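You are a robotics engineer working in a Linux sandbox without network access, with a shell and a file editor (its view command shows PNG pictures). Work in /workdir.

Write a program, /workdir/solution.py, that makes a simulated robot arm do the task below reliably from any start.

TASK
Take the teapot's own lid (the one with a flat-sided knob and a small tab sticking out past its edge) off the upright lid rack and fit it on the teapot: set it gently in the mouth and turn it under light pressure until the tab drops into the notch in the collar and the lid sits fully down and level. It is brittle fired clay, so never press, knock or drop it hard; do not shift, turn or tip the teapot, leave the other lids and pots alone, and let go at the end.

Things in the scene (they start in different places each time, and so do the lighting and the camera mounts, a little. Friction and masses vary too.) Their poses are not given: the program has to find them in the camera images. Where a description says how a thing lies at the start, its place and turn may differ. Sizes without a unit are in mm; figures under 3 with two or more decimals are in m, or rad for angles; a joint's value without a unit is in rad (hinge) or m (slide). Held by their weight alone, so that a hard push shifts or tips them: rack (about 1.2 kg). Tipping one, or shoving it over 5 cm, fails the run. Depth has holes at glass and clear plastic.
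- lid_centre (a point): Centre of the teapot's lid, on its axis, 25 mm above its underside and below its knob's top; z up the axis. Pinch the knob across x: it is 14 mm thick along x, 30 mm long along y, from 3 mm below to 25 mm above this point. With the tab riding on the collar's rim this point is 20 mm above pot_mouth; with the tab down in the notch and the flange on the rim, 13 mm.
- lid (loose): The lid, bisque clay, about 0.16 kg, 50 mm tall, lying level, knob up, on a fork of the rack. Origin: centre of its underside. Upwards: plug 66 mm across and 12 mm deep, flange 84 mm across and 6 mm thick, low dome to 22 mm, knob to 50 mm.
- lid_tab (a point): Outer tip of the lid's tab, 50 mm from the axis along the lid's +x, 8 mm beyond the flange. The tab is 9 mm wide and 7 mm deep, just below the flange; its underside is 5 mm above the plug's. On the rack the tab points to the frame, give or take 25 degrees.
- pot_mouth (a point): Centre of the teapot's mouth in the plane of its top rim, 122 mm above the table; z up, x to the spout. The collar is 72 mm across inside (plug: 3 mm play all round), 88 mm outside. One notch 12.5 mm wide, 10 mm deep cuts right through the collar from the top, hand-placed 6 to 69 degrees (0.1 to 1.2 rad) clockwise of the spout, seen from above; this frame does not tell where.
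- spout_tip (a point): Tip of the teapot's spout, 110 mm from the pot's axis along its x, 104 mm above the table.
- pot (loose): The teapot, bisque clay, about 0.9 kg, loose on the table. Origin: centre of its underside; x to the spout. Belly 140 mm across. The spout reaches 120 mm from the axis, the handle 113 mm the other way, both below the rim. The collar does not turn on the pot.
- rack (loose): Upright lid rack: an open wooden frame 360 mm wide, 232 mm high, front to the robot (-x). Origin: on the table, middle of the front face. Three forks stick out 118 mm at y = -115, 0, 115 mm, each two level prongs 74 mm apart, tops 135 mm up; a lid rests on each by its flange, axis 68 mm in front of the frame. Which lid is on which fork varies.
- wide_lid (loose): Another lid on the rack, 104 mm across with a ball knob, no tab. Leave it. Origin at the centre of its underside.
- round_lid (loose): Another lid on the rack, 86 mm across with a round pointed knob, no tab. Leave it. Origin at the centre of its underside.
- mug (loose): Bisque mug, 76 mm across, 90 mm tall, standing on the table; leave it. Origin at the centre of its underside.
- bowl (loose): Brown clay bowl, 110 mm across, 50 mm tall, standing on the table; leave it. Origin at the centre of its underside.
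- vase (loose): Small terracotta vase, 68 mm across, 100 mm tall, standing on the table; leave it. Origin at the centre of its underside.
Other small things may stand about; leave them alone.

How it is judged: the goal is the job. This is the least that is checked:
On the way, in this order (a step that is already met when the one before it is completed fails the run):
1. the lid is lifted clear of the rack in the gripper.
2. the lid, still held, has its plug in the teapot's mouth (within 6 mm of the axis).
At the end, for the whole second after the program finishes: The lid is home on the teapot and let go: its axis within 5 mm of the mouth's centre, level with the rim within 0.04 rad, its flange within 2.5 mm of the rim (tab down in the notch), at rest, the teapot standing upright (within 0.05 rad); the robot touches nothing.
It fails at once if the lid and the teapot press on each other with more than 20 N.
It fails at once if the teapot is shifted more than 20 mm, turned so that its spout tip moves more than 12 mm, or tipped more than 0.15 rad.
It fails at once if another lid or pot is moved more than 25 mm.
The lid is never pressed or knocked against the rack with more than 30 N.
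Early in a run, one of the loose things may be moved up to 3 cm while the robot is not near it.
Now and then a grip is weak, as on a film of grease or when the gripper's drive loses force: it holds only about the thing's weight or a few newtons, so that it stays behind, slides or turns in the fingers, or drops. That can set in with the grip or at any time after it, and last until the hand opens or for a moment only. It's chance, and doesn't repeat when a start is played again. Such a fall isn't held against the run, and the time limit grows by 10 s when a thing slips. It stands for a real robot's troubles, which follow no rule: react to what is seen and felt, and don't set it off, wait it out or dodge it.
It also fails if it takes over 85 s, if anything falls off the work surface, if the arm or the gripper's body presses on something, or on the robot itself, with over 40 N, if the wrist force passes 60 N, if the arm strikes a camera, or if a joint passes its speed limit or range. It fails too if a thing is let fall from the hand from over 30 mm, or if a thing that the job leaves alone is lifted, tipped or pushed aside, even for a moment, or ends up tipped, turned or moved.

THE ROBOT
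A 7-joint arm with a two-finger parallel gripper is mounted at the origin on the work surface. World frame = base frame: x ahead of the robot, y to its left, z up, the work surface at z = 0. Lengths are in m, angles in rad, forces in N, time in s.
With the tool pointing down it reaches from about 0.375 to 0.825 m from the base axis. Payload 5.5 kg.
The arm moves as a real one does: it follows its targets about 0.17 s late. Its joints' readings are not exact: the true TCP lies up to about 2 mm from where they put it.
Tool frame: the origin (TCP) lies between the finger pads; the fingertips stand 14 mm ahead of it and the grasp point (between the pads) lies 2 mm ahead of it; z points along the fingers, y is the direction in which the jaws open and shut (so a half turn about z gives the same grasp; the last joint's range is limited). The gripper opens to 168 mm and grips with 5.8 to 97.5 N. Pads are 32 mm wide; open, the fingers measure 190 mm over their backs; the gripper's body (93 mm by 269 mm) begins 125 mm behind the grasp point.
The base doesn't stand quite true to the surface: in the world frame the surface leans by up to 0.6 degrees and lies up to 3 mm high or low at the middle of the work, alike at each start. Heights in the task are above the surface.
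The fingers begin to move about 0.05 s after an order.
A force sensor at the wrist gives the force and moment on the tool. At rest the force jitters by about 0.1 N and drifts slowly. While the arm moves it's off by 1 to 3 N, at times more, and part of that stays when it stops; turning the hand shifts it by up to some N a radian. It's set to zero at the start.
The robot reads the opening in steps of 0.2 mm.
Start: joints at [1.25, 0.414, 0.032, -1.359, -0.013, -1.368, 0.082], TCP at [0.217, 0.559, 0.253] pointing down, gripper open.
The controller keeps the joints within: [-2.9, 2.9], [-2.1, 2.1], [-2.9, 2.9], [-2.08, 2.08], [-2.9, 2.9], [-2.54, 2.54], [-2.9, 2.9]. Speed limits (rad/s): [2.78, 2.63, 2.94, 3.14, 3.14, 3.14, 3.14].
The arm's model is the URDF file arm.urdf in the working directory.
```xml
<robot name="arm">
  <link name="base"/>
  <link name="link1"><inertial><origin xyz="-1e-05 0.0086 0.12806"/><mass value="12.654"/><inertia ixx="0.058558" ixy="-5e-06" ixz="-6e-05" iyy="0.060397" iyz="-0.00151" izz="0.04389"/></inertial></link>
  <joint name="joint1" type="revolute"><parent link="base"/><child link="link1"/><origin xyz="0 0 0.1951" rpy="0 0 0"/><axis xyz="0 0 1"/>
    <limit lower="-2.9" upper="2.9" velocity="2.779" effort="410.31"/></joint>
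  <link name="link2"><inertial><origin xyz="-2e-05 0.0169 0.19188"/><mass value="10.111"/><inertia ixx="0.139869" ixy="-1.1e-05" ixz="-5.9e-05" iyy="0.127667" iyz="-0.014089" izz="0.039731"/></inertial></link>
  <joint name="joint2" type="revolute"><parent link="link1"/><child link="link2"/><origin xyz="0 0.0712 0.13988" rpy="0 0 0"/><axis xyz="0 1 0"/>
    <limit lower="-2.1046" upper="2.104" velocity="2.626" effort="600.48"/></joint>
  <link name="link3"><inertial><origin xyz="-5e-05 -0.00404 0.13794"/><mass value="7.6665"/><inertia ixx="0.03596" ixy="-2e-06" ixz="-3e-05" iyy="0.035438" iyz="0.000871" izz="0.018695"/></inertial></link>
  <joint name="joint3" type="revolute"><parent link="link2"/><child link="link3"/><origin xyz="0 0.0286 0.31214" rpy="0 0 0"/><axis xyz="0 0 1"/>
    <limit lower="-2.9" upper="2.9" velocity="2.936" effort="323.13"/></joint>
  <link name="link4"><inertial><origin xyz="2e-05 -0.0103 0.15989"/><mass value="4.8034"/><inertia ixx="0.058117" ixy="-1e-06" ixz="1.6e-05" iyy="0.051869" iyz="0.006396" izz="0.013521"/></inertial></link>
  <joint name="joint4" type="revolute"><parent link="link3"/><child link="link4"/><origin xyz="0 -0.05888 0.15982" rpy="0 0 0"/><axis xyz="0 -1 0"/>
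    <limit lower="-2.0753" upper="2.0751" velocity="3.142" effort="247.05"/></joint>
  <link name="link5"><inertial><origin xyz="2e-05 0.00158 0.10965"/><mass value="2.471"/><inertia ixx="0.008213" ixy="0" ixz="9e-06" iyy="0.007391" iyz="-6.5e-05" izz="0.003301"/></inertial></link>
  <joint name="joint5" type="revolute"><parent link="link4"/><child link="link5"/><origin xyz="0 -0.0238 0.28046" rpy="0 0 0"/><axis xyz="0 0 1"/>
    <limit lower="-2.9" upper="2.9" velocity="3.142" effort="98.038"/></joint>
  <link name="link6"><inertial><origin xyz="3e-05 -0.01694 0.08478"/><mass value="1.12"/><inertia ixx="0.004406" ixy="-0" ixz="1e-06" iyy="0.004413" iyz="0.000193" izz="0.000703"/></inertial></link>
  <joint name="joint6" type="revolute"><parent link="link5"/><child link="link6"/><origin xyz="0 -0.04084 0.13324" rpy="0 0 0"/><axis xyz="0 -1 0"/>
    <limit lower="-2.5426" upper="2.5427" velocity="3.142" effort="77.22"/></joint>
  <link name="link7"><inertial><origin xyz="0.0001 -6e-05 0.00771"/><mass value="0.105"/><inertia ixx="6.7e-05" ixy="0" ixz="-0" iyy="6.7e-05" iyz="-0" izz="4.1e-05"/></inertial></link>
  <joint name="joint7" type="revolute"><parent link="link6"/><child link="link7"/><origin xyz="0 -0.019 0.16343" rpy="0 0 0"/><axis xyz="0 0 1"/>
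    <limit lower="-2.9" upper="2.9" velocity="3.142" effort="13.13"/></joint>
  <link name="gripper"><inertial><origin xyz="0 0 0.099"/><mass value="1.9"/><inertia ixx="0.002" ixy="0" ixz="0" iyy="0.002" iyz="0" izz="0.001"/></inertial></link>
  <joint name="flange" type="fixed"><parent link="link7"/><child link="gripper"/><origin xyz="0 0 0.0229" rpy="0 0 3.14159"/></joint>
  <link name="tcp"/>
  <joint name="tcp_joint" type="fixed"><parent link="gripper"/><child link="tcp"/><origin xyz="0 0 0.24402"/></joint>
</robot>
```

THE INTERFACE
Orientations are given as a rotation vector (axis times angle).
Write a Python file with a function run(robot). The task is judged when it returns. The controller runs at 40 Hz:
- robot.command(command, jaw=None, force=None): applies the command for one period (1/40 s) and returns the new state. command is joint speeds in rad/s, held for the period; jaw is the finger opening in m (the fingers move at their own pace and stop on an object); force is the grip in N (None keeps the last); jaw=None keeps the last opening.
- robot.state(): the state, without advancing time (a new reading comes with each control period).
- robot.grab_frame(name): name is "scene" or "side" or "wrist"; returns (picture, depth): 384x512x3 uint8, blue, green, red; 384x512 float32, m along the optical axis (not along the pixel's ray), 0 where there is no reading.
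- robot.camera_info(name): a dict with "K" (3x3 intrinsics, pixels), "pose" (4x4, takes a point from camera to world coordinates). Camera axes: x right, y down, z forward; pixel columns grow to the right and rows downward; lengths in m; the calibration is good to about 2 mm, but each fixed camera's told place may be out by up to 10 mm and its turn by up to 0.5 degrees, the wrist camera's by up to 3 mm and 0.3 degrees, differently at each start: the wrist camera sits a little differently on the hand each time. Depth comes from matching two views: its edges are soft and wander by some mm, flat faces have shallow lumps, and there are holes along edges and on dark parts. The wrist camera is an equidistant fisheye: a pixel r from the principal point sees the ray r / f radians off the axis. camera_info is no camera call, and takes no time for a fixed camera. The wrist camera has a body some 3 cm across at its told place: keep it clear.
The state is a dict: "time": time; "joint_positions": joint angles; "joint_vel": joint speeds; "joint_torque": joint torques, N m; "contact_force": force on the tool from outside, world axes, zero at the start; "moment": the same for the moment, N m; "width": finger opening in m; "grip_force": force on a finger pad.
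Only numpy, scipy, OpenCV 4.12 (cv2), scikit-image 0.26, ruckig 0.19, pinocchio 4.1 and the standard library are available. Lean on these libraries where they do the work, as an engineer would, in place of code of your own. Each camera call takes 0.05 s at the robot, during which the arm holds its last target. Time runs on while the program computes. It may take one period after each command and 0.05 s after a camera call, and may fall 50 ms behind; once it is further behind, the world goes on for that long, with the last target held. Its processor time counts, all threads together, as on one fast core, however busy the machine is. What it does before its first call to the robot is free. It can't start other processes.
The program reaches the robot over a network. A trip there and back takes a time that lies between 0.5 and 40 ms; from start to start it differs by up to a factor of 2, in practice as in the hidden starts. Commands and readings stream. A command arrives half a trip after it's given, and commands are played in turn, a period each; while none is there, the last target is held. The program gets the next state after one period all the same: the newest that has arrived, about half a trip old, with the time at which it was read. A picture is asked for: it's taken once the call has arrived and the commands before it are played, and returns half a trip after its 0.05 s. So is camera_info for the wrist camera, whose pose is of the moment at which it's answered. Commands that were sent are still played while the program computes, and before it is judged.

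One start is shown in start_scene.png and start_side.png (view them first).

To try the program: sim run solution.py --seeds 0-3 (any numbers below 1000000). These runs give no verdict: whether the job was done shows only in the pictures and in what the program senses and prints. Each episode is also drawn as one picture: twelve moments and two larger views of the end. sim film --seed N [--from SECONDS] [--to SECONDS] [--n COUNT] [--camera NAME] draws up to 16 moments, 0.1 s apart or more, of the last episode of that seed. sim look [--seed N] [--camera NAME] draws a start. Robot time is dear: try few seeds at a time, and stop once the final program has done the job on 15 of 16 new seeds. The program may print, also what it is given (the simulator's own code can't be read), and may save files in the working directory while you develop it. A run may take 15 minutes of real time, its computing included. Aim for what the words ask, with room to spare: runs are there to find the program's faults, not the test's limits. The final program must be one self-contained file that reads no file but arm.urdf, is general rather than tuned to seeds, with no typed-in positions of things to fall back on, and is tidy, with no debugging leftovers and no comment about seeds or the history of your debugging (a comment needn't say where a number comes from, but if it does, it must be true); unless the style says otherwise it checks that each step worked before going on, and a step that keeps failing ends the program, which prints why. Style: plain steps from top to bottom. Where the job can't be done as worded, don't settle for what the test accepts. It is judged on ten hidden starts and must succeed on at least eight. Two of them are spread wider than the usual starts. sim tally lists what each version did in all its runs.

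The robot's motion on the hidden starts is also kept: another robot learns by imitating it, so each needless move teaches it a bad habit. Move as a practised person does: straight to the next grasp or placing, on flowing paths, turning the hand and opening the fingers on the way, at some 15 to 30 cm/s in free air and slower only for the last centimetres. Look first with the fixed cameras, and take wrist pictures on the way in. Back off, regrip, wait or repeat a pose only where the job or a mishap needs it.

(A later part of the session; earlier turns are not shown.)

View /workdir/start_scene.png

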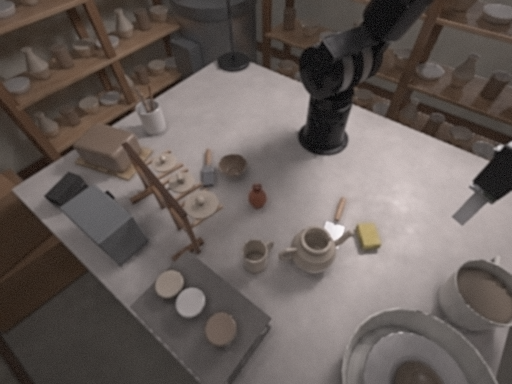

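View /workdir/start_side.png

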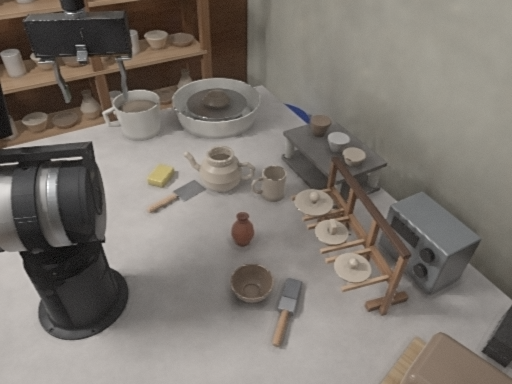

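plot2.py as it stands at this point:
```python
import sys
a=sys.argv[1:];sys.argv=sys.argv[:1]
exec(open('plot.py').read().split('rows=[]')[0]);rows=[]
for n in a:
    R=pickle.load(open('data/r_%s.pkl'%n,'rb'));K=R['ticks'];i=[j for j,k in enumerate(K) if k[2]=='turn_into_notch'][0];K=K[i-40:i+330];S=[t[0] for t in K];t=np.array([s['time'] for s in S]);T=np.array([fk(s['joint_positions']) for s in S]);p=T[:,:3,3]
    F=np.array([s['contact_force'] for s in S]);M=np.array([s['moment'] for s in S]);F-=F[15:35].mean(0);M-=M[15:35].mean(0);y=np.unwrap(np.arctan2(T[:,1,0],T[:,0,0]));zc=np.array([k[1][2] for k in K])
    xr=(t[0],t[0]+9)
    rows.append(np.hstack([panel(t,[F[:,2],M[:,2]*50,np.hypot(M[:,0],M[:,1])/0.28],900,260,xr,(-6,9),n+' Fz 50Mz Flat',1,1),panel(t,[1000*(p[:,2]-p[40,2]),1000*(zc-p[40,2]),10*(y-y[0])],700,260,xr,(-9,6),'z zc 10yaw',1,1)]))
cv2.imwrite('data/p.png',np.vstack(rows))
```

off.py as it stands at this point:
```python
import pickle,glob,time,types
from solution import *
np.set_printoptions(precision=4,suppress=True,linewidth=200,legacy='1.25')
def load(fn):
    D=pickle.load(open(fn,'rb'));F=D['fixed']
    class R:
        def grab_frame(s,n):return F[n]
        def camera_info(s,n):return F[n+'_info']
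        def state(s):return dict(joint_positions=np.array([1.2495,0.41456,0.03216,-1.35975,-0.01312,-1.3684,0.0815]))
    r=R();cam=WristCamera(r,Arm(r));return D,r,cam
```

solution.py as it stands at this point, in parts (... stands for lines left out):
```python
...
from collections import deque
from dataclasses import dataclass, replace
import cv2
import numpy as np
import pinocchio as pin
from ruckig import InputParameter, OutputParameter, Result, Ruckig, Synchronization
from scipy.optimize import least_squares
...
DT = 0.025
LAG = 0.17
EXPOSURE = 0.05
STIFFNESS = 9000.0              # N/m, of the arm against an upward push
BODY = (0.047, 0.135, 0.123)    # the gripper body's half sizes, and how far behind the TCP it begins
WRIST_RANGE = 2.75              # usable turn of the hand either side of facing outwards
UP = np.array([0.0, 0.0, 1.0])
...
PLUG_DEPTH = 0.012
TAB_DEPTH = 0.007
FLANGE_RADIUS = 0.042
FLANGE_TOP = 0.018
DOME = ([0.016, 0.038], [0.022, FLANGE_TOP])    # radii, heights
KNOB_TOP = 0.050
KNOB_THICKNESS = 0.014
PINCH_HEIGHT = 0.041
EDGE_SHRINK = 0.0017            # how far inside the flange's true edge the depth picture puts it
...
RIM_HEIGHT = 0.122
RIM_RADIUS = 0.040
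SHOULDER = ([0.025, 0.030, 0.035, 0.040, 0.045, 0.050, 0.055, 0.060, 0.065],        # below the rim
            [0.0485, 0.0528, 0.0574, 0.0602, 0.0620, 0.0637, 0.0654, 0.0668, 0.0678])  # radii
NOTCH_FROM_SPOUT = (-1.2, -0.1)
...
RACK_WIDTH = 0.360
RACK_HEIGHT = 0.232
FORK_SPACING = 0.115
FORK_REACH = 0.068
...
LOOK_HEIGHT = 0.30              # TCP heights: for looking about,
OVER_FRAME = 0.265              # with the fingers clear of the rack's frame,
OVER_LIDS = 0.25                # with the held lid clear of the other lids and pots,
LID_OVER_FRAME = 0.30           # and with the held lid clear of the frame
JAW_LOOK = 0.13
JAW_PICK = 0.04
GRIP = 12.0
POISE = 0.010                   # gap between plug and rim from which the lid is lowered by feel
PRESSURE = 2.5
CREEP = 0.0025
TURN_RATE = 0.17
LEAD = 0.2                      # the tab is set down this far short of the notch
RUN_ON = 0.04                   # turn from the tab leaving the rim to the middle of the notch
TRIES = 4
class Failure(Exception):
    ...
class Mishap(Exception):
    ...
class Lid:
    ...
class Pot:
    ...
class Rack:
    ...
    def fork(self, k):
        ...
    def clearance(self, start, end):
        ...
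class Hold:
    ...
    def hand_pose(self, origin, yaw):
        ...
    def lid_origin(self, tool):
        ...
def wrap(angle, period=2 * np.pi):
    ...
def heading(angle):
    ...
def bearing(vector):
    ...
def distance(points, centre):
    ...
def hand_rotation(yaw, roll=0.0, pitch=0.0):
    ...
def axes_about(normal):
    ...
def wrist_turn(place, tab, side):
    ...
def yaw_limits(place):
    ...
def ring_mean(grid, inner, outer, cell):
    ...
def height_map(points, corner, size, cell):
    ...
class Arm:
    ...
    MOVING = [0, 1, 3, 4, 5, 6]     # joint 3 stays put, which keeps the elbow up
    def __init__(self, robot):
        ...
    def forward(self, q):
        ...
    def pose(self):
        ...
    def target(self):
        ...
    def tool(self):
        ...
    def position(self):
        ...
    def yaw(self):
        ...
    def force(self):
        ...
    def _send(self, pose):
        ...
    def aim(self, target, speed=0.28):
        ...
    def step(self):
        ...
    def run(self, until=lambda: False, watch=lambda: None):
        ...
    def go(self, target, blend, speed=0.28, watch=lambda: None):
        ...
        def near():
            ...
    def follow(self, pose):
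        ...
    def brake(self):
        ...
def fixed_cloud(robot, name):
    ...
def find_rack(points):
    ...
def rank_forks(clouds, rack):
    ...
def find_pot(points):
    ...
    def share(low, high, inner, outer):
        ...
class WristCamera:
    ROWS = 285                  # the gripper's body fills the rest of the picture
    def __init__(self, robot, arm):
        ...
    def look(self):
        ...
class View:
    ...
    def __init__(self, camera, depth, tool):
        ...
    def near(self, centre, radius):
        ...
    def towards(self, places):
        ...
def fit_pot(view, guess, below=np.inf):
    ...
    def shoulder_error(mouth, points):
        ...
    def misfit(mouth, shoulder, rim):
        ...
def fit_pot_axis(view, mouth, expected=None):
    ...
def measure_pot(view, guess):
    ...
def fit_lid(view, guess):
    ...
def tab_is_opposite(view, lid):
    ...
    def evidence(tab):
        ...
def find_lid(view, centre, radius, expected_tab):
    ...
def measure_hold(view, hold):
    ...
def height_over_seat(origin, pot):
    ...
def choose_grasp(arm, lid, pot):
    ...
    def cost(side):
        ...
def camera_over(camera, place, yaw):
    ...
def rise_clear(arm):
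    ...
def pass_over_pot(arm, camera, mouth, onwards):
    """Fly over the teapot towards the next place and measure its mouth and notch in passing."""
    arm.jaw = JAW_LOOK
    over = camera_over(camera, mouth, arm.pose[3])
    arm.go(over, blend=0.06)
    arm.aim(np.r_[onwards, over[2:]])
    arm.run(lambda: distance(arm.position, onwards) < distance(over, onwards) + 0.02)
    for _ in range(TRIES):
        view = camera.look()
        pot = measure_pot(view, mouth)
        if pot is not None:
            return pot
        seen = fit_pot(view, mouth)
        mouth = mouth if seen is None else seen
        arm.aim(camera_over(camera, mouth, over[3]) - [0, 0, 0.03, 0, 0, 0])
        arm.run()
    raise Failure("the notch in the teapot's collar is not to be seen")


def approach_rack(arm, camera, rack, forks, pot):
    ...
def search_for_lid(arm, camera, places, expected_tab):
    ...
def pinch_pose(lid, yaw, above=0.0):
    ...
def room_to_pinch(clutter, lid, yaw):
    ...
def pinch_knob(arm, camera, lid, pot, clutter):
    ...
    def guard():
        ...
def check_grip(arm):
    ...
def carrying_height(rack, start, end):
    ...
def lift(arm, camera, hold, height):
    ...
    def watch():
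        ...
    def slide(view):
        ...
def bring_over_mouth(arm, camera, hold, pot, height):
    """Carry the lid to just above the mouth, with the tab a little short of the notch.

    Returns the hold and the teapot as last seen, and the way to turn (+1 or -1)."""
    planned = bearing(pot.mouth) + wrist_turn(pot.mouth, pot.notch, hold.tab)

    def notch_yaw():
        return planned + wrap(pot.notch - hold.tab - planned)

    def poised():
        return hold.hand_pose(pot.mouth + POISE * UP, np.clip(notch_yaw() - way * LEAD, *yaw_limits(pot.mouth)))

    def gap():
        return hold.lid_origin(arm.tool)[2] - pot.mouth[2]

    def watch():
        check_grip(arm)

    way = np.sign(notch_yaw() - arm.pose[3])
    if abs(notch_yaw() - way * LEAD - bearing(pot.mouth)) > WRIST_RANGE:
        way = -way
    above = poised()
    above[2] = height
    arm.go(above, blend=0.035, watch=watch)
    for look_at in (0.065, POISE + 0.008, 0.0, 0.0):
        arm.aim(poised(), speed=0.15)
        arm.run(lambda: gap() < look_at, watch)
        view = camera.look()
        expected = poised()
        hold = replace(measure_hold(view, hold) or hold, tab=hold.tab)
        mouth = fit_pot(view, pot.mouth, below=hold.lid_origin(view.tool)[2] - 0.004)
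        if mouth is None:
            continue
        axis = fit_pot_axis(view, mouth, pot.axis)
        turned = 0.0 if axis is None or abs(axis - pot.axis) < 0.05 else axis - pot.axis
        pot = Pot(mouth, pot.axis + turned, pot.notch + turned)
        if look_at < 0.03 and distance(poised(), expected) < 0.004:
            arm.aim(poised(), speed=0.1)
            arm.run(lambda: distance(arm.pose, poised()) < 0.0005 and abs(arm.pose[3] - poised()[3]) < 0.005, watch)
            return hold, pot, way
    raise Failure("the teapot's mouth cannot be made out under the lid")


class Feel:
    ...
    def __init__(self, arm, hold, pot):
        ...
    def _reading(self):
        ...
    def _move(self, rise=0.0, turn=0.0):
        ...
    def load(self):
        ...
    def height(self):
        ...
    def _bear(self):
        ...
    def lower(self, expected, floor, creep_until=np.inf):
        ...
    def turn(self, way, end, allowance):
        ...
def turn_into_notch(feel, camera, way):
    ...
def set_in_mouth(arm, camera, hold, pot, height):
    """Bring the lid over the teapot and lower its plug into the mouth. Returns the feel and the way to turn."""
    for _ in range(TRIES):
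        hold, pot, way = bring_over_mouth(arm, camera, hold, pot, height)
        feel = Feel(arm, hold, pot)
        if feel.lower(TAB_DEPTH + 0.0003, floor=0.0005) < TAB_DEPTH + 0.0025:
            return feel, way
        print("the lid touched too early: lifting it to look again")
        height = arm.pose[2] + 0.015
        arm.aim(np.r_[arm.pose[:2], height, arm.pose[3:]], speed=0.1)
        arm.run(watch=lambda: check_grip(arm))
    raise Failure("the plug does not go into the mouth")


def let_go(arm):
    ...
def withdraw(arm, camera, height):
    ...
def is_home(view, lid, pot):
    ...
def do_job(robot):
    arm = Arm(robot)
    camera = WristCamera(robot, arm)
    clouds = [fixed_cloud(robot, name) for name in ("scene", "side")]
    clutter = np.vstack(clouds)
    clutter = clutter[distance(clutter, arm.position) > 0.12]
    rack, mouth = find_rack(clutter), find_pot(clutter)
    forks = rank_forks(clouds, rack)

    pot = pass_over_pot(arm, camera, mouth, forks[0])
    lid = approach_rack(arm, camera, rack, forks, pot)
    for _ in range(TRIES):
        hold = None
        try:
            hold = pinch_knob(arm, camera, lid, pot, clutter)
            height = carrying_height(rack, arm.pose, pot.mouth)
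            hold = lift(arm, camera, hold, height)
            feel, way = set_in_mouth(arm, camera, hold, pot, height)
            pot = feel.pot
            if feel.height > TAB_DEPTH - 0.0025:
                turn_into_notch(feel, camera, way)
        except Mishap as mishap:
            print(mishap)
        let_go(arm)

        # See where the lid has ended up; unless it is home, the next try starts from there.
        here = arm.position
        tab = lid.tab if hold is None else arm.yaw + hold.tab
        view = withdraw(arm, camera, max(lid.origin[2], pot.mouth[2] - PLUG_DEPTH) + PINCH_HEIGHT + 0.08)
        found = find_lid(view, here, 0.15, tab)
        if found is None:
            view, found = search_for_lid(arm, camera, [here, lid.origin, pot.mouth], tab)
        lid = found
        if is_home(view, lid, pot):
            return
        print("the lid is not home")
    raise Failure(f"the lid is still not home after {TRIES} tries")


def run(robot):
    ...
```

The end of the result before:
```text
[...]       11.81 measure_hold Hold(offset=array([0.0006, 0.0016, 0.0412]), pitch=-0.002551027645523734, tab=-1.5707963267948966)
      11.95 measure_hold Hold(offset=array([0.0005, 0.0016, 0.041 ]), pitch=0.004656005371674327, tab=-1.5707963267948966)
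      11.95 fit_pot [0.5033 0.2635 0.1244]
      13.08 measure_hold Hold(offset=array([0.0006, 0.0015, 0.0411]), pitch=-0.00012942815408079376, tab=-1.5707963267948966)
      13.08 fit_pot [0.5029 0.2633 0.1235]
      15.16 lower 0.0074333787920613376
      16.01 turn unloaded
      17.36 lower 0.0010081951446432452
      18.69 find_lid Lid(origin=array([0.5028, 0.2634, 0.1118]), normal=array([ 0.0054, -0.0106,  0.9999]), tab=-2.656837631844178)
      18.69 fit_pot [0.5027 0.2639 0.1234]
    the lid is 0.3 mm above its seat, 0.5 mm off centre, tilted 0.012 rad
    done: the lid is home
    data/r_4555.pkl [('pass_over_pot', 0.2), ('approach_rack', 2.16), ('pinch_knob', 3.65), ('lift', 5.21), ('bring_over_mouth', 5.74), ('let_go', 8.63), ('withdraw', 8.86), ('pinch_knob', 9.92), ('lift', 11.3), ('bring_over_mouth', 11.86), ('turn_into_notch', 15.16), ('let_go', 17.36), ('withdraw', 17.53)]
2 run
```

```bash
cd /workdir; python3 - <<'E'
s=open('solution.py').read()
def rep(a,b):
    global s
    assert s.count(a)==1,a
    s=s.replace(a,b)
rep("""    for look_at in (0.065, POISE + 0.008, 0.0, 0.0):
        arm.aim(poised(), speed=0.15)
""","""    for look_at, speed in ((0.065, 0.15), (POISE + 0.008, 0.1), (0.0, 0.1), (0.0, 0.1)):
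        arm.aim(poised(), speed)
""")
rep("""    for _ in range(TRIES):
        hold = None
""","""    feel = None
    for _ in range(TRIES):
        hold = None
""")
rep("""        if is_home(view, lid, pot):
            return
        print("the lid is not home")
""","""        if feel is not None and is_home(view, lid, pot):
            return
        print("taking the lid afresh")
""")
rep("unless it is home, the next","unless it was set in and is home, the next")
open('solution.py','w').write(s)
E
(cat solution.py;  cat devtail.py) > dev.py; sim run dev.py --seeds 22-29 | grep -v "find_rack\|printed\|drawn\|fit_pot" | cut -c1-170 | tee out.txt; python3 plot.py $(grep -o "r_[0-9]*" out.txt | grep "[0-9]" | cut -c3- | head -4); cp data/p.png data/p1.png;  python3 plot2.py $(grep -o "r_[0-9]*" out.txt | grep "[0-9]"| cut -c3-)
```

View /workdir/data/p1.png

View /workdir/data/p.png

```text
seed 22: ran (16.37 s, 0.09 s of it while the program computed)
  peaks (forces smoothed over 0.04 s; joint_speed as a share of its limit): {'wrist_N': 3.74, 'joint_speed': 0.43}
      1.90 measure_pot Pot(mouth=array([0.4404, 0.3177, 0.1218]), axis=2.453016197929106, notch=4.51194614335405)
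      3.61 find_lid Lid(origin=array([ 0.5801, -0.2116,  0.1239]), normal=array([-0.002 ,  0.0013,  1.    ]), tab=0.16359022015819358)
      4.32 find_lid Lid(origin=array([ 0.5805, -0.2123,  0.124 ]), normal=array([-0.0006, -0.005 ,  1.    ]), tab=0.1393283227010329)
      5.68 measure_hold Hold(offset=array([0.0011, 0.0016, 0.0421]), pitch=0.0031168988005471224, tab=-1.5707963267948966)
      8.42 measure_hold Hold(offset=array([0.0011, 0.0018, 0.0421]), pitch=-0.00037371270309753863, tab=-1.5707963267948966)
      8.85 measure_hold Hold(offset=array([0.0012, 0.0016, 0.0421]), pitch=0.0030177794831414764, tab=-1.5707963267948966)
      10.97 lower 0.007135740881616559
      12.40 turn unloaded
      13.68 lower 0.0006246477250727162
      15.07 find_lid Lid(origin=array([0.4395, 0.3182, 0.1103]), normal=array([ 0.0076, -0.008 ,  0.9999]), tab=-1.8295199469781034)
    the lid is 0.3 mm above its seat, 1.7 mm off centre, tilted 0.011 rad
    done: the lid is home
    data/r_7393.pkl [('pass_over_pot', 0.21), ('approach_rack', 1.9), ('pinch_knob', 3.61), ('lift', 5.14), ('bring_over_mouth', 5.68), ('turn_into_notch', 10.97), ('let_
seed 23: ran (15.37 s, 0.23 s of it while the program computed)
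  peaks (forces smoothed over 0.04 s; joint_speed as a share of its limit): {'wrist_N': 3.66, 'joint_speed': 0.23}
      1.88 measure_pot Pot(mouth=array([0.4411, 0.3439, 0.1252]), axis=1.04886376132506, notch=0.5706462139299191)
      3.16 find_lid Lid(origin=array([ 0.5962, -0.0455,  0.1273]), normal=array([0.0044, 0.0092, 0.9999]), tab=-0.2674262365909248)
      3.85 find_lid Lid(origin=array([ 0.5968, -0.0458,  0.1259]), normal=array([0.0044, 0.0027, 1.    ]), tab=-0.2799198903925608)
      5.24 measure_hold Hold(offset=array([0.0005, 0.0017, 0.0408]), pitch=0.005287318566760251, tab=-1.5707963267948966)
      7.48 measure_hold Hold(offset=array([0.0006, 0.0017, 0.0407]), pitch=0.011109552191580217, tab=-1.5707963267948966)
      7.94 measure_hold Hold(offset=array([0.0008, 0.0014, 0.0409]), pitch=0.007086673219742481, tab=-1.5707963267948966)
      10.07 lower 0.007103098430070107
      11.32 turn unloaded
      12.64 lower 0.0005764554107546005
      14.03 find_lid Lid(origin=array([0.4419, 0.3461, 0.114 ]), normal=array([-0.0088,  0.0106,  0.9999]), tab=0.5937431194626348)
    the lid is 0.5 mm above its seat, 0.6 mm off centre, tilted 0.014 rad
    done: the lid is home
    data/r_5513.pkl [('pass_over_pot', 0.29), ('approach_rack', 1.88), ('pinch_knob', 3.16), ('lift', 4.7), ('bring_over_mouth', 5.24), ('turn_into_notch', 10.07), ('let_
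seed 24: ran (15.82 s, 0.23 s of it while the program computed)
  peaks (forces smoothed over 0.04 s; joint_speed as a share of its limit): {'wrist_N': 3.37, 'joint_speed': 0.43}
      1.99 measure_pot Pot(mouth=array([0.427 , 0.3174, 0.1226]), axis=0.45701185853818194, notch=2.8947399468760873)
      3.82 find_lid Lid(origin=array([ 0.5003, -0.2363,  0.125 ]), normal=array([-0.0047, -0.0001,  1.    ]), tab=-0.13242960667340253)
      4.60 find_lid Lid(origin=array([ 0.4991, -0.238 ,  0.1237]), normal=array([-0.0056, -0.0006,  1.    ]), tab=-0.18539521202990628)
      5.90 measure_hold Hold(offset=array([ 0.0007, -0.0016,  0.0432]), pitch=0.0010730475704536938, tab=1.5707963267948966)
      8.63 measure_hold Hold(offset=array([ 0.0011, -0.0015,  0.0432]), pitch=0.0012091402576319154, tab=1.5707963267948966)
      9.08 measure_hold Hold(offset=array([ 0.0009, -0.0019,  0.0432]), pitch=0.002968693294146794, tab=1.5707963267948966)
      11.03 lower 0.007566147353541747
      12.06 turn unloaded
      13.11 lower 0.0010544210617831895
      14.46 find_lid Lid(origin=array([0.4278, 0.3178, 0.1111]), normal=array([0.0078, 0.0032, 1.    ]), tab=2.8546994438742157)
    the lid is 0.6 mm above its seat, 1.6 mm off centre, tilted 0.008 rad
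    done: the lid is home
    data/r_1503.pkl [('pass_over_pot', 0.28), ('approach_rack', 1.99), ('pinch_knob', 3.82), ('lift', 5.4), ('bring_over_mouth', 5.9), ('turn_into_notch', 11.03), ('let_g
seed 25: ran (15.25 s, 0.19 s of it while the program computed)
  peaks (forces smoothed over 0.04 s; joint_speed as a share of its limit): {'wrist_N': 4.8, 'joint_speed': 0.33}
      2.22 measure_pot Pot(mouth=array([0.5059, 0.2882, 0.1241]), axis=0.07654701044296866, notch=-0.957964813775419)
      3.55 find_lid Lid(origin=array([ 0.5755, -0.1631,  0.1259]), normal=array([0.0049, 0.006 , 1.    ]), tab=0.21805482160809775)
      4.27 find_lid Lid(origin=array([ 0.5756, -0.1644,  0.1248]), normal=array([ 0.0029, -0.0008,  1.    ]), tab=0.2606913683494565)
      5.60 measure_hold Hold(offset=array([-0.    , -0.0012,  0.041 ]), pitch=0.0012504513897319937, tab=-1.5707963267948966)
      7.98 measure_hold Hold(offset=array([ 0.0001, -0.0012,  0.041 ]), pitch=0.0019240320891785957, tab=-1.5707963267948966)
      8.42 measure_hold Hold(offset=array([ 0.0005, -0.0012,  0.041 ]), pitch=0.006600710805408718, tab=-1.5707963267948966)
      10.44 lower 0.0071073842463683645
      11.59 turn unloaded
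      12.57 lower 0.0005111294149902496
      13.95 find_lid Lid(origin=array([0.5077, 0.2888, 0.1124]), normal=array([ 0.0078, -0.0019,  1.    ]), tab=-0.9368397173438041)
    the lid is 0.6 mm above its seat, 0.4 mm off centre, tilted 0.008 rad
    done: the lid is home
    data/r_3601.pkl [('pass_over_pot', 0.31), ('approach_rack', 2.22), ('pinch_knob', 3.55), ('lift', 5.07), ('bring_over_mouth', 5.6), ('turn_into_notch', 10.44), ('let_
seed 26: ran (16.31 s, 0.16 s of it while the program computed)
  peaks (forces smoothed over 0.04 s; joint_speed as a share of its limit): {'wrist_N': 3.83, 'joint_speed': 0.47}
      2.29 measure_pot Pot(mouth=array([0.5871, 0.2612, 0.1219]), axis=2.9419425457365134, notch=2.552681708762859)
      3.98 find_lid Lid(origin=array([ 0.4999, -0.1522,  0.124 ]), normal=array([-0.0009, -0.002 ,  1.    ]), tab=-0.05417712532957042)
      4.82 find_lid Lid(origin=array([ 0.5025, -0.151 ,  0.1246]), normal=array([-0.0054, -0.0031,  1.    ]), tab=0.013904695602554584)
      6.13 measure_hold Hold(offset=array([ 0.0008, -0.0004,  0.0419]), pitch=0.004040216848013915, tab=1.5707963267948966)
      8.92 measure_hold Hold(offset=array([ 0.0007, -0.0005,  0.0419]), pitch=0.0062965254856437655, tab=1.5707963267948966)
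      9.36 measure_hold Hold(offset=array([ 0.0009, -0.0002,  0.042 ]), pitch=0.005842645859527921, tab=1.5707963267948966)
      11.18 lower 0.007741793719286322
      12.33 turn unloaded
      13.56 lower 0.0012471530857127572
      14.94 find_lid Lid(origin=array([0.5874, 0.2629, 0.1108]), normal=array([ 0.0096, -0.0001,  1.    ]), tab=2.5267829973645983)
    the lid is 0.4 mm above its seat, 0.8 mm off centre, tilted 0.010 rad
    done: the lid is home
    data/r_9707.pkl [('pass_over_pot', 0.21), ('approach_rack', 2.29), ('pinch_knob', 3.98), ('lift', 5.59), ('bring_over_mouth', 6.33), ('turn_into_notch', 11.18), ('let
seed 27: ran (17.76 s, 0.21 s of it while the program computed)
  peaks (forces smoothed over 0.04 s; joint_speed as a share of its limit): {'wrist_N': 3.84, 'joint_speed': 0.29}
      2.01 measure_pot Pot(mouth=array([0.4842, 0.3124, 0.1223]), axis=0.4215345832031614, notch=0.18197025552400853)
      3.92 find_lid Lid(origin=array([ 0.589 , -0.2915,  0.1244]), normal=array([-0.0025, -0.0031,  1.    ]), tab=0.1339182733956661)
      4.64 find_lid Lid(origin=array([ 0.5882, -0.2902,  0.1234]), normal=array([-0.0058,  0.0045,  1.    ]), tab=0.15621887610568486)
      6.03 measure_hold Hold(offset=array([0.0017, 0.0031, 0.0409]), pitch=0.0025772252619871198, tab=-1.5707963267948966)
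      9.48 measure_hold Hold(offset=array([0.0015, 0.0032, 0.0409]), pitch=-0.00037636786832358747, tab=-1.5707963267948966)
      9.92 measure_hold Hold(offset=array([0.0017, 0.0033, 0.041 ]), pitch=0.0008390587859256506, tab=-1.5707963267948966)
      12.12 lower 0.0070246316285431515
      13.59 turn unloaded
      14.99 lower 0.0005804466037826472
      16.38 find_lid Lid(origin=array([0.4833, 0.3141, 0.1106]), normal=array([-0.0022,  0.0067,  1.    ]), tab=0.21734974553548736)
    the lid is 0.4 mm above its seat, 0.2 mm off centre, tilted 0.007 rad
    done: the lid is home
    data/r_5764.pkl [('pass_over_pot', 0.25), ('approach_rack', 2.01), ('pinch_knob', 3.92), ('lift', 5.49), ('bring_over_mouth', 6.22), ('turn_into_notch', 12.12), ('let
seed 28: ran (16.55 s, 0.23 s of it while the program computed)
  peaks (forces smoothed over 0.04 s; joint_speed as a share of its limit): {'wrist_N': 3.55, 'joint_speed': 0.51}
      2.18 measure_pot Pot(mouth=array([0.4936, 0.2779, 0.1205]), axis=0.45405242418006714, notch=2.6468093184074406)
      4.12 find_lid Lid(origin=array([ 0.5452, -0.081 ,  0.1222]), normal=array([-0.0005,  0.0037,  1.    ]), tab=-0.27520261294923665)
      5.31 find_lid Lid(origin=array([ 0.5438, -0.0799,  0.121 ]), normal=array([-0.0026,  0.0025,  1.    ]), tab=-0.3215533645498889)
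      6.64 measure_hold Hold(offset=array([ 0.0015, -0.0001,  0.0405]), pitch=0.005295683042546864, tab=1.5707963267948966)
      9.03 measure_hold Hold(offset=array([ 0.0016, -0.0001,  0.047 ]), pitch=-0.007483033959071146, tab=1.5707963267948966)
      9.39 measure_hold Hold(offset=array([ 0.0019, -0.0004,  0.047 ]), pitch=-0.005837881066082407, tab=1.5707963267948966)
      11.37 lower 0.007758620197610533
      12.42 turn unloaded
      13.84 lower 0.0013563306286884097
      15.20 find_lid Lid(origin=array([0.4931, 0.2796, 0.1087]), normal=array([0.0034, 0.0053, 1.    ]), tab=2.6259815196531195)
    the lid is 0.1 mm above its seat, 0.9 mm off centre, tilted 0.006 rad
    done: the lid is home
    data/r_6184.pkl [('pass_over_pot', 0.29), ('approach_rack', 2.18), ('pinch_knob', 4.12), ('lift', 6.11), ('bring_over_mouth', 6.64), ('turn_into_notch', 11.37), ('let
seed 29: ran (16.07 s, 0.23 s of it while the program computed)
  peaks (forces smoothed over 0.04 s; joint_speed as a share of its limit): {'wrist_N': 3.93, 'joint_speed': 0.49}
      1.89 measure_pot Pot(mouth=array([0.5245, 0.3961, 0.1249]), axis=0.16688906292703704, notch=2.662188054796593)
      3.48 find_lid Lid(origin=array([0.4398, 0.0214, 0.1265]), normal=array([0.0004, 0.0005, 1.    ]), tab=0.25273117201260153)
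      4.21 find_lid Lid(origin=array([0.4394, 0.0212, 0.1267]), normal=array([-0.0034, -0.0063,  1.    ]), tab=0.2712995691760838)
      5.57 measure_hold Hold(offset=array([0.0004, 0.001 , 0.0427]), pitch=0.0016977389465262453, tab=1.5707963267948966)
      8.21 measure_hold Hold(offset=array([0.0004, 0.0011, 0.0428]), pitch=0.0022645739370192332, tab=1.5707963267948966)
      8.64 measure_hold Hold(offset=array([0.0007, 0.0009, 0.0428]), pitch=0.0028071248087903093, tab=1.5707963267948966)
      10.92 lower 0.006709027004872317
      11.82 turn unloaded
      13.32 lower 0.000263404352159366
      14.71 find_lid Lid(origin=array([0.5251, 0.3964, 0.1134]), normal=array([0.0127, 0.0029, 0.9999]), tab=2.5784892103811394)
    the lid is 0.1 mm above its seat, 1.0 mm off centre, tilted 0.013 rad
    done: the lid is home
    data/r_3830.pkl [('pass_over_pot', 0.28), ('approach_rack', 1.89), ('pinch_knob', 3.48), ('lift', 5.03), ('bring_over_mouth', 5.77), ('turn_into_notch', 10.92), ('let
8 run
```

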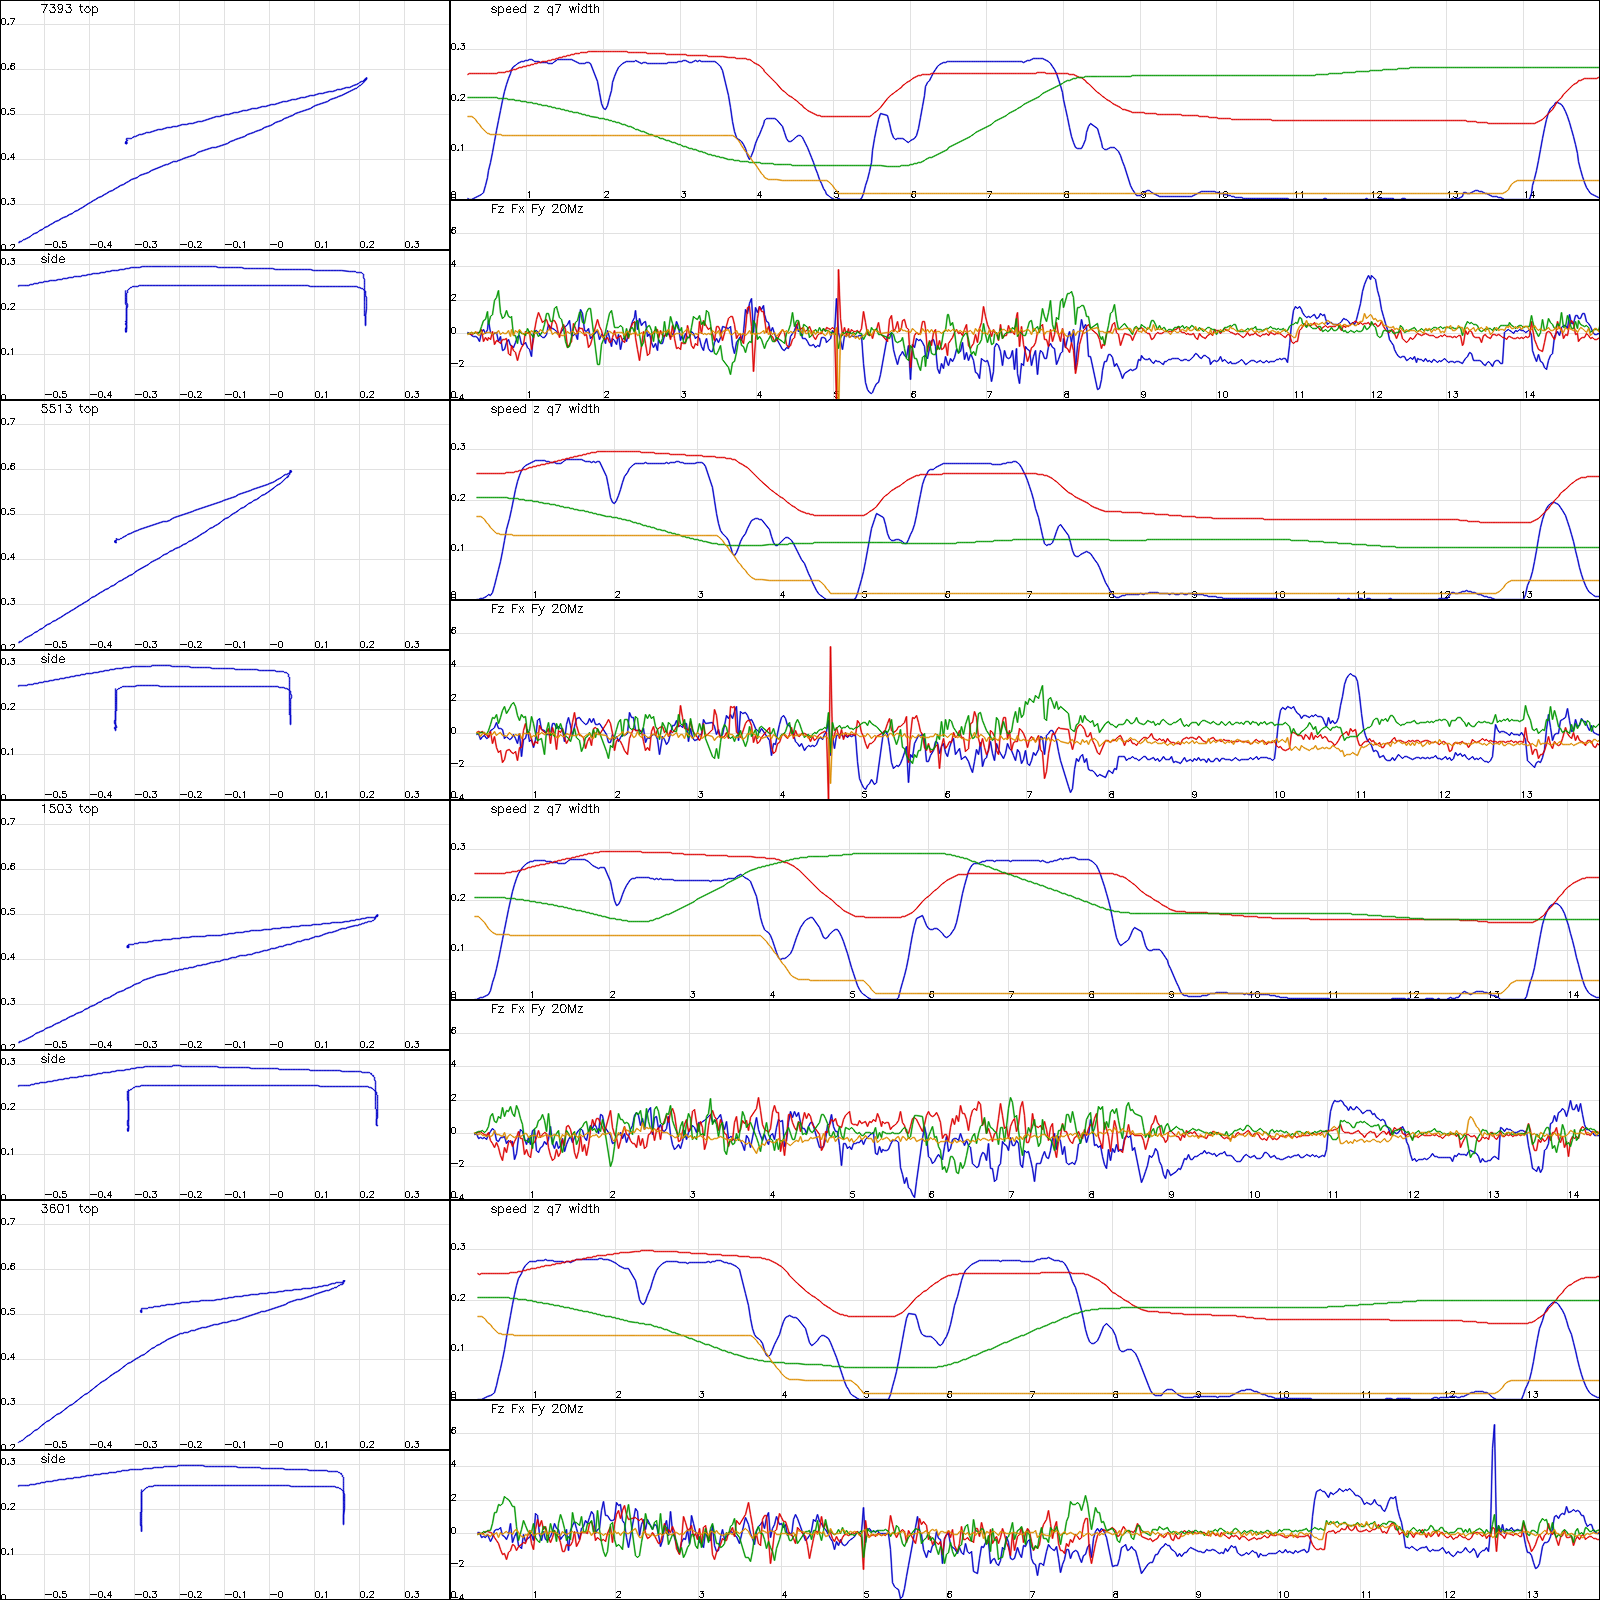

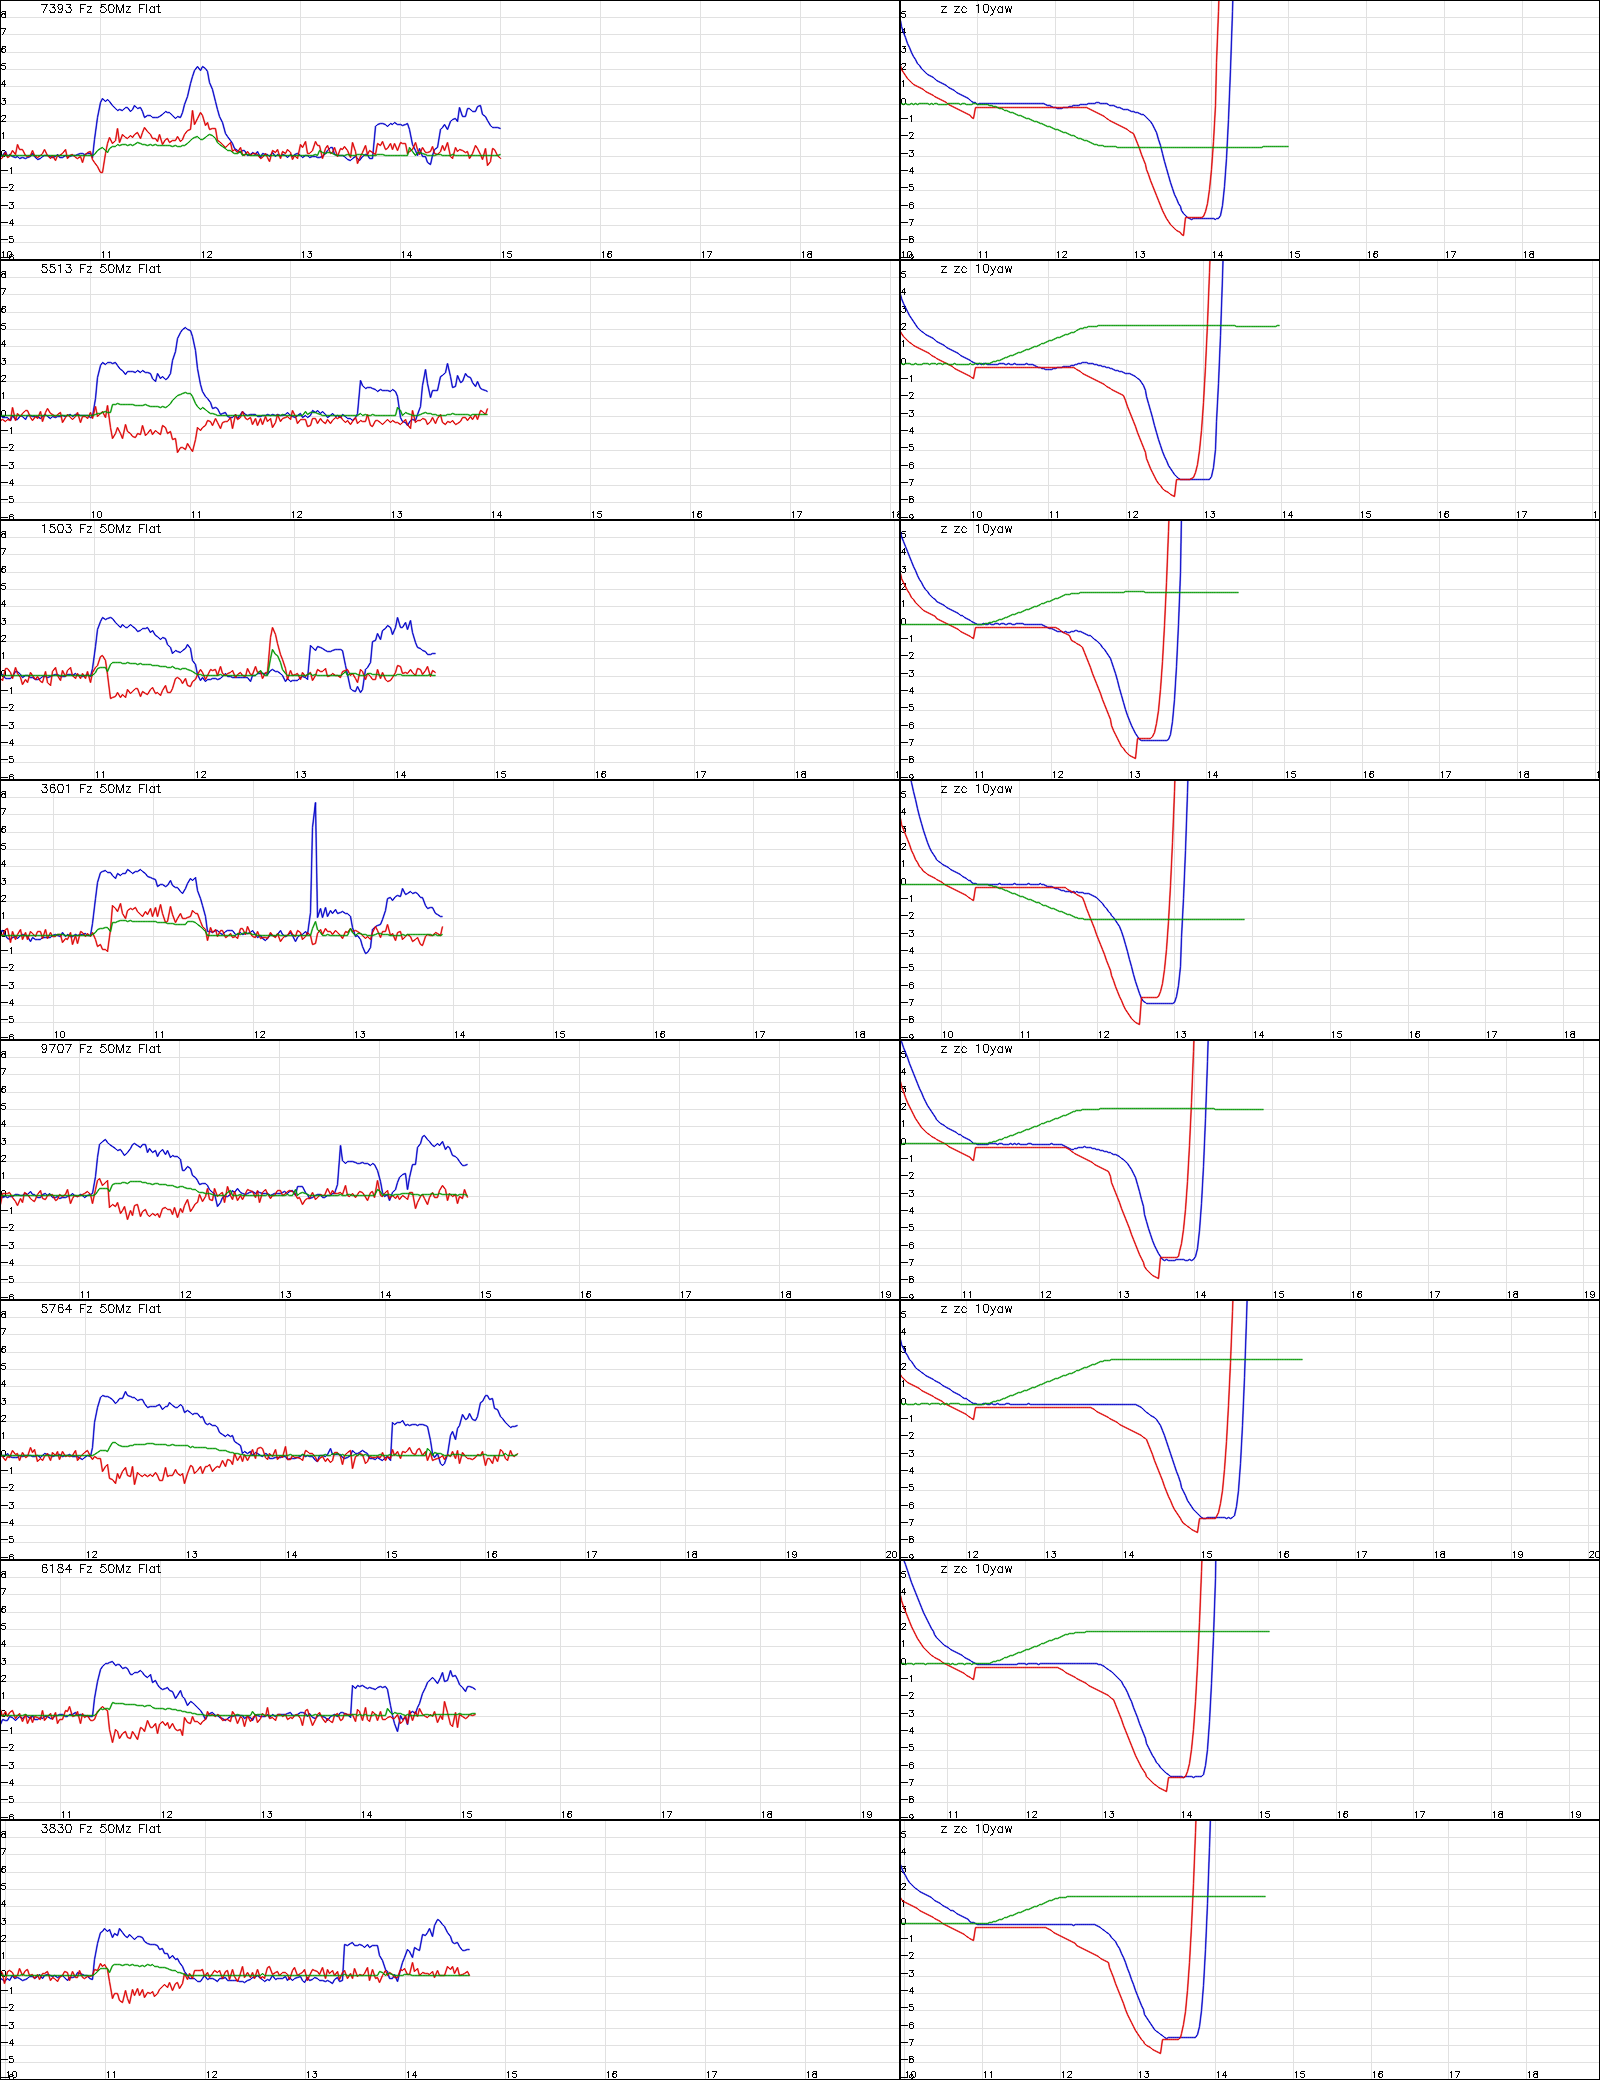

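```bash
cd /workdir; cat > t14.py <<'E'
from off import *
import sys
for n in sys.argv[1:]:
    D,r,cam=load('data/r_%s.pkl'%n);V=D['views'];v0=View(cam,*V[0][3:]);P=np.vstack([fixed_cloud(r,c) for c in('scene','side')]);P=P[distance(P,(.217,.559))>0.12];g=find_pot(P)
    p=measure_pot(v0,g);a=[x for x in V if x[1]=='bring_over_mouth'][-1];v1=View(cam,*a[3:]);v2=View(cam,*V[-1][3:])
    m1=fit_pot(v1,p.mouth,below=0.13);m2=fit_pot(v2,m1,below=0.105);a1=fit_pot_axis(v1,m1,p.axis);a2=fit_pot_axis(v2,m2,p.axis)
    rack=find_rack(P);at=[t[1] for t in D['ticks'] if t[2]=='lift'][0];f=rank_forks([fixed_cloud(r,c) for c in('scene','side')],rack)
    print(n,'fixed-first %.1f first-last %.1f  shift %.1f'%(1000*distance(g,p.mouth),1000*distance(m1,p.mouth),1000*distance(m1,m2)),[None if x is None else round(x-p.axis,3) for x in(a1,a2)],'fork err %.1f'%(1000*distance(at,f[0])),'q',np.abs([t[0]['joint_positions'] for t in D['ticks']]).max(0)[[3,6]])
E
python3 t14.py $(grep -o "r_[0-9]*" out.txt | grep "[0-9]"| cut -c3-) 1962 3983 7712; python3 plot.py 6184 4555
```

View /workdir/data/p.png

```text
7393 fixed-first 9.3 first-last 2.0  shift 0.5 [0.013, 0.006] fork err 6.2 q [1.6976 1.9804]
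5513 fixed-first 9.3 first-last 1.7  shift 0.5 [0.004, 0.0] fork err 7.9 q [1.6323 1.4203]
1503 fixed-first 10.9 first-last 0.8  shift 1.1 [0.001, -0.0] fork err 6.5 q [1.7691 1.3996]
3601 fixed-first 1.7 first-last 0.9  shift 0.9 [0.01, 0.008] fork err 1.9 q [1.5794 2.0272]
9707 fixed-first 11.3 first-last 1.2  shift 0.3 [-0.01, -0.005] fork err 2.9 q [1.7124 1.4248]
5764 fixed-first 5.4 first-last 0.8  shift 1.1 [0.009, 0.013] fork err 7.0 q [1.6291 2.184 ]
6184 fixed-first 7.6 first-last 1.0  shift 0.6 [0.01, 0.018] fork err 11.2 q [1.6483 2.0223]
3830 fixed-first 8.8 first-last 0.5  shift 0.2 [0.007, 0.008] fork err 5.6 q [1.9244 1.4558]
1962 fixed-first 8.2 first-last 1.7  shift 0.9 [0.003, 0.011] fork err 7.2 q [1.8036 1.5437]
3983 fixed-first 2.2 first-last 0.6  shift 0.8 [0.004, -0.001] fork err 3.5 q [1.7773 1.7507]
7712 fixed-first 2.6 first-last 0.8  shift 0.3 [0.005, 0.008] fork err 1.7 q [1.7812 1.673 ]
```

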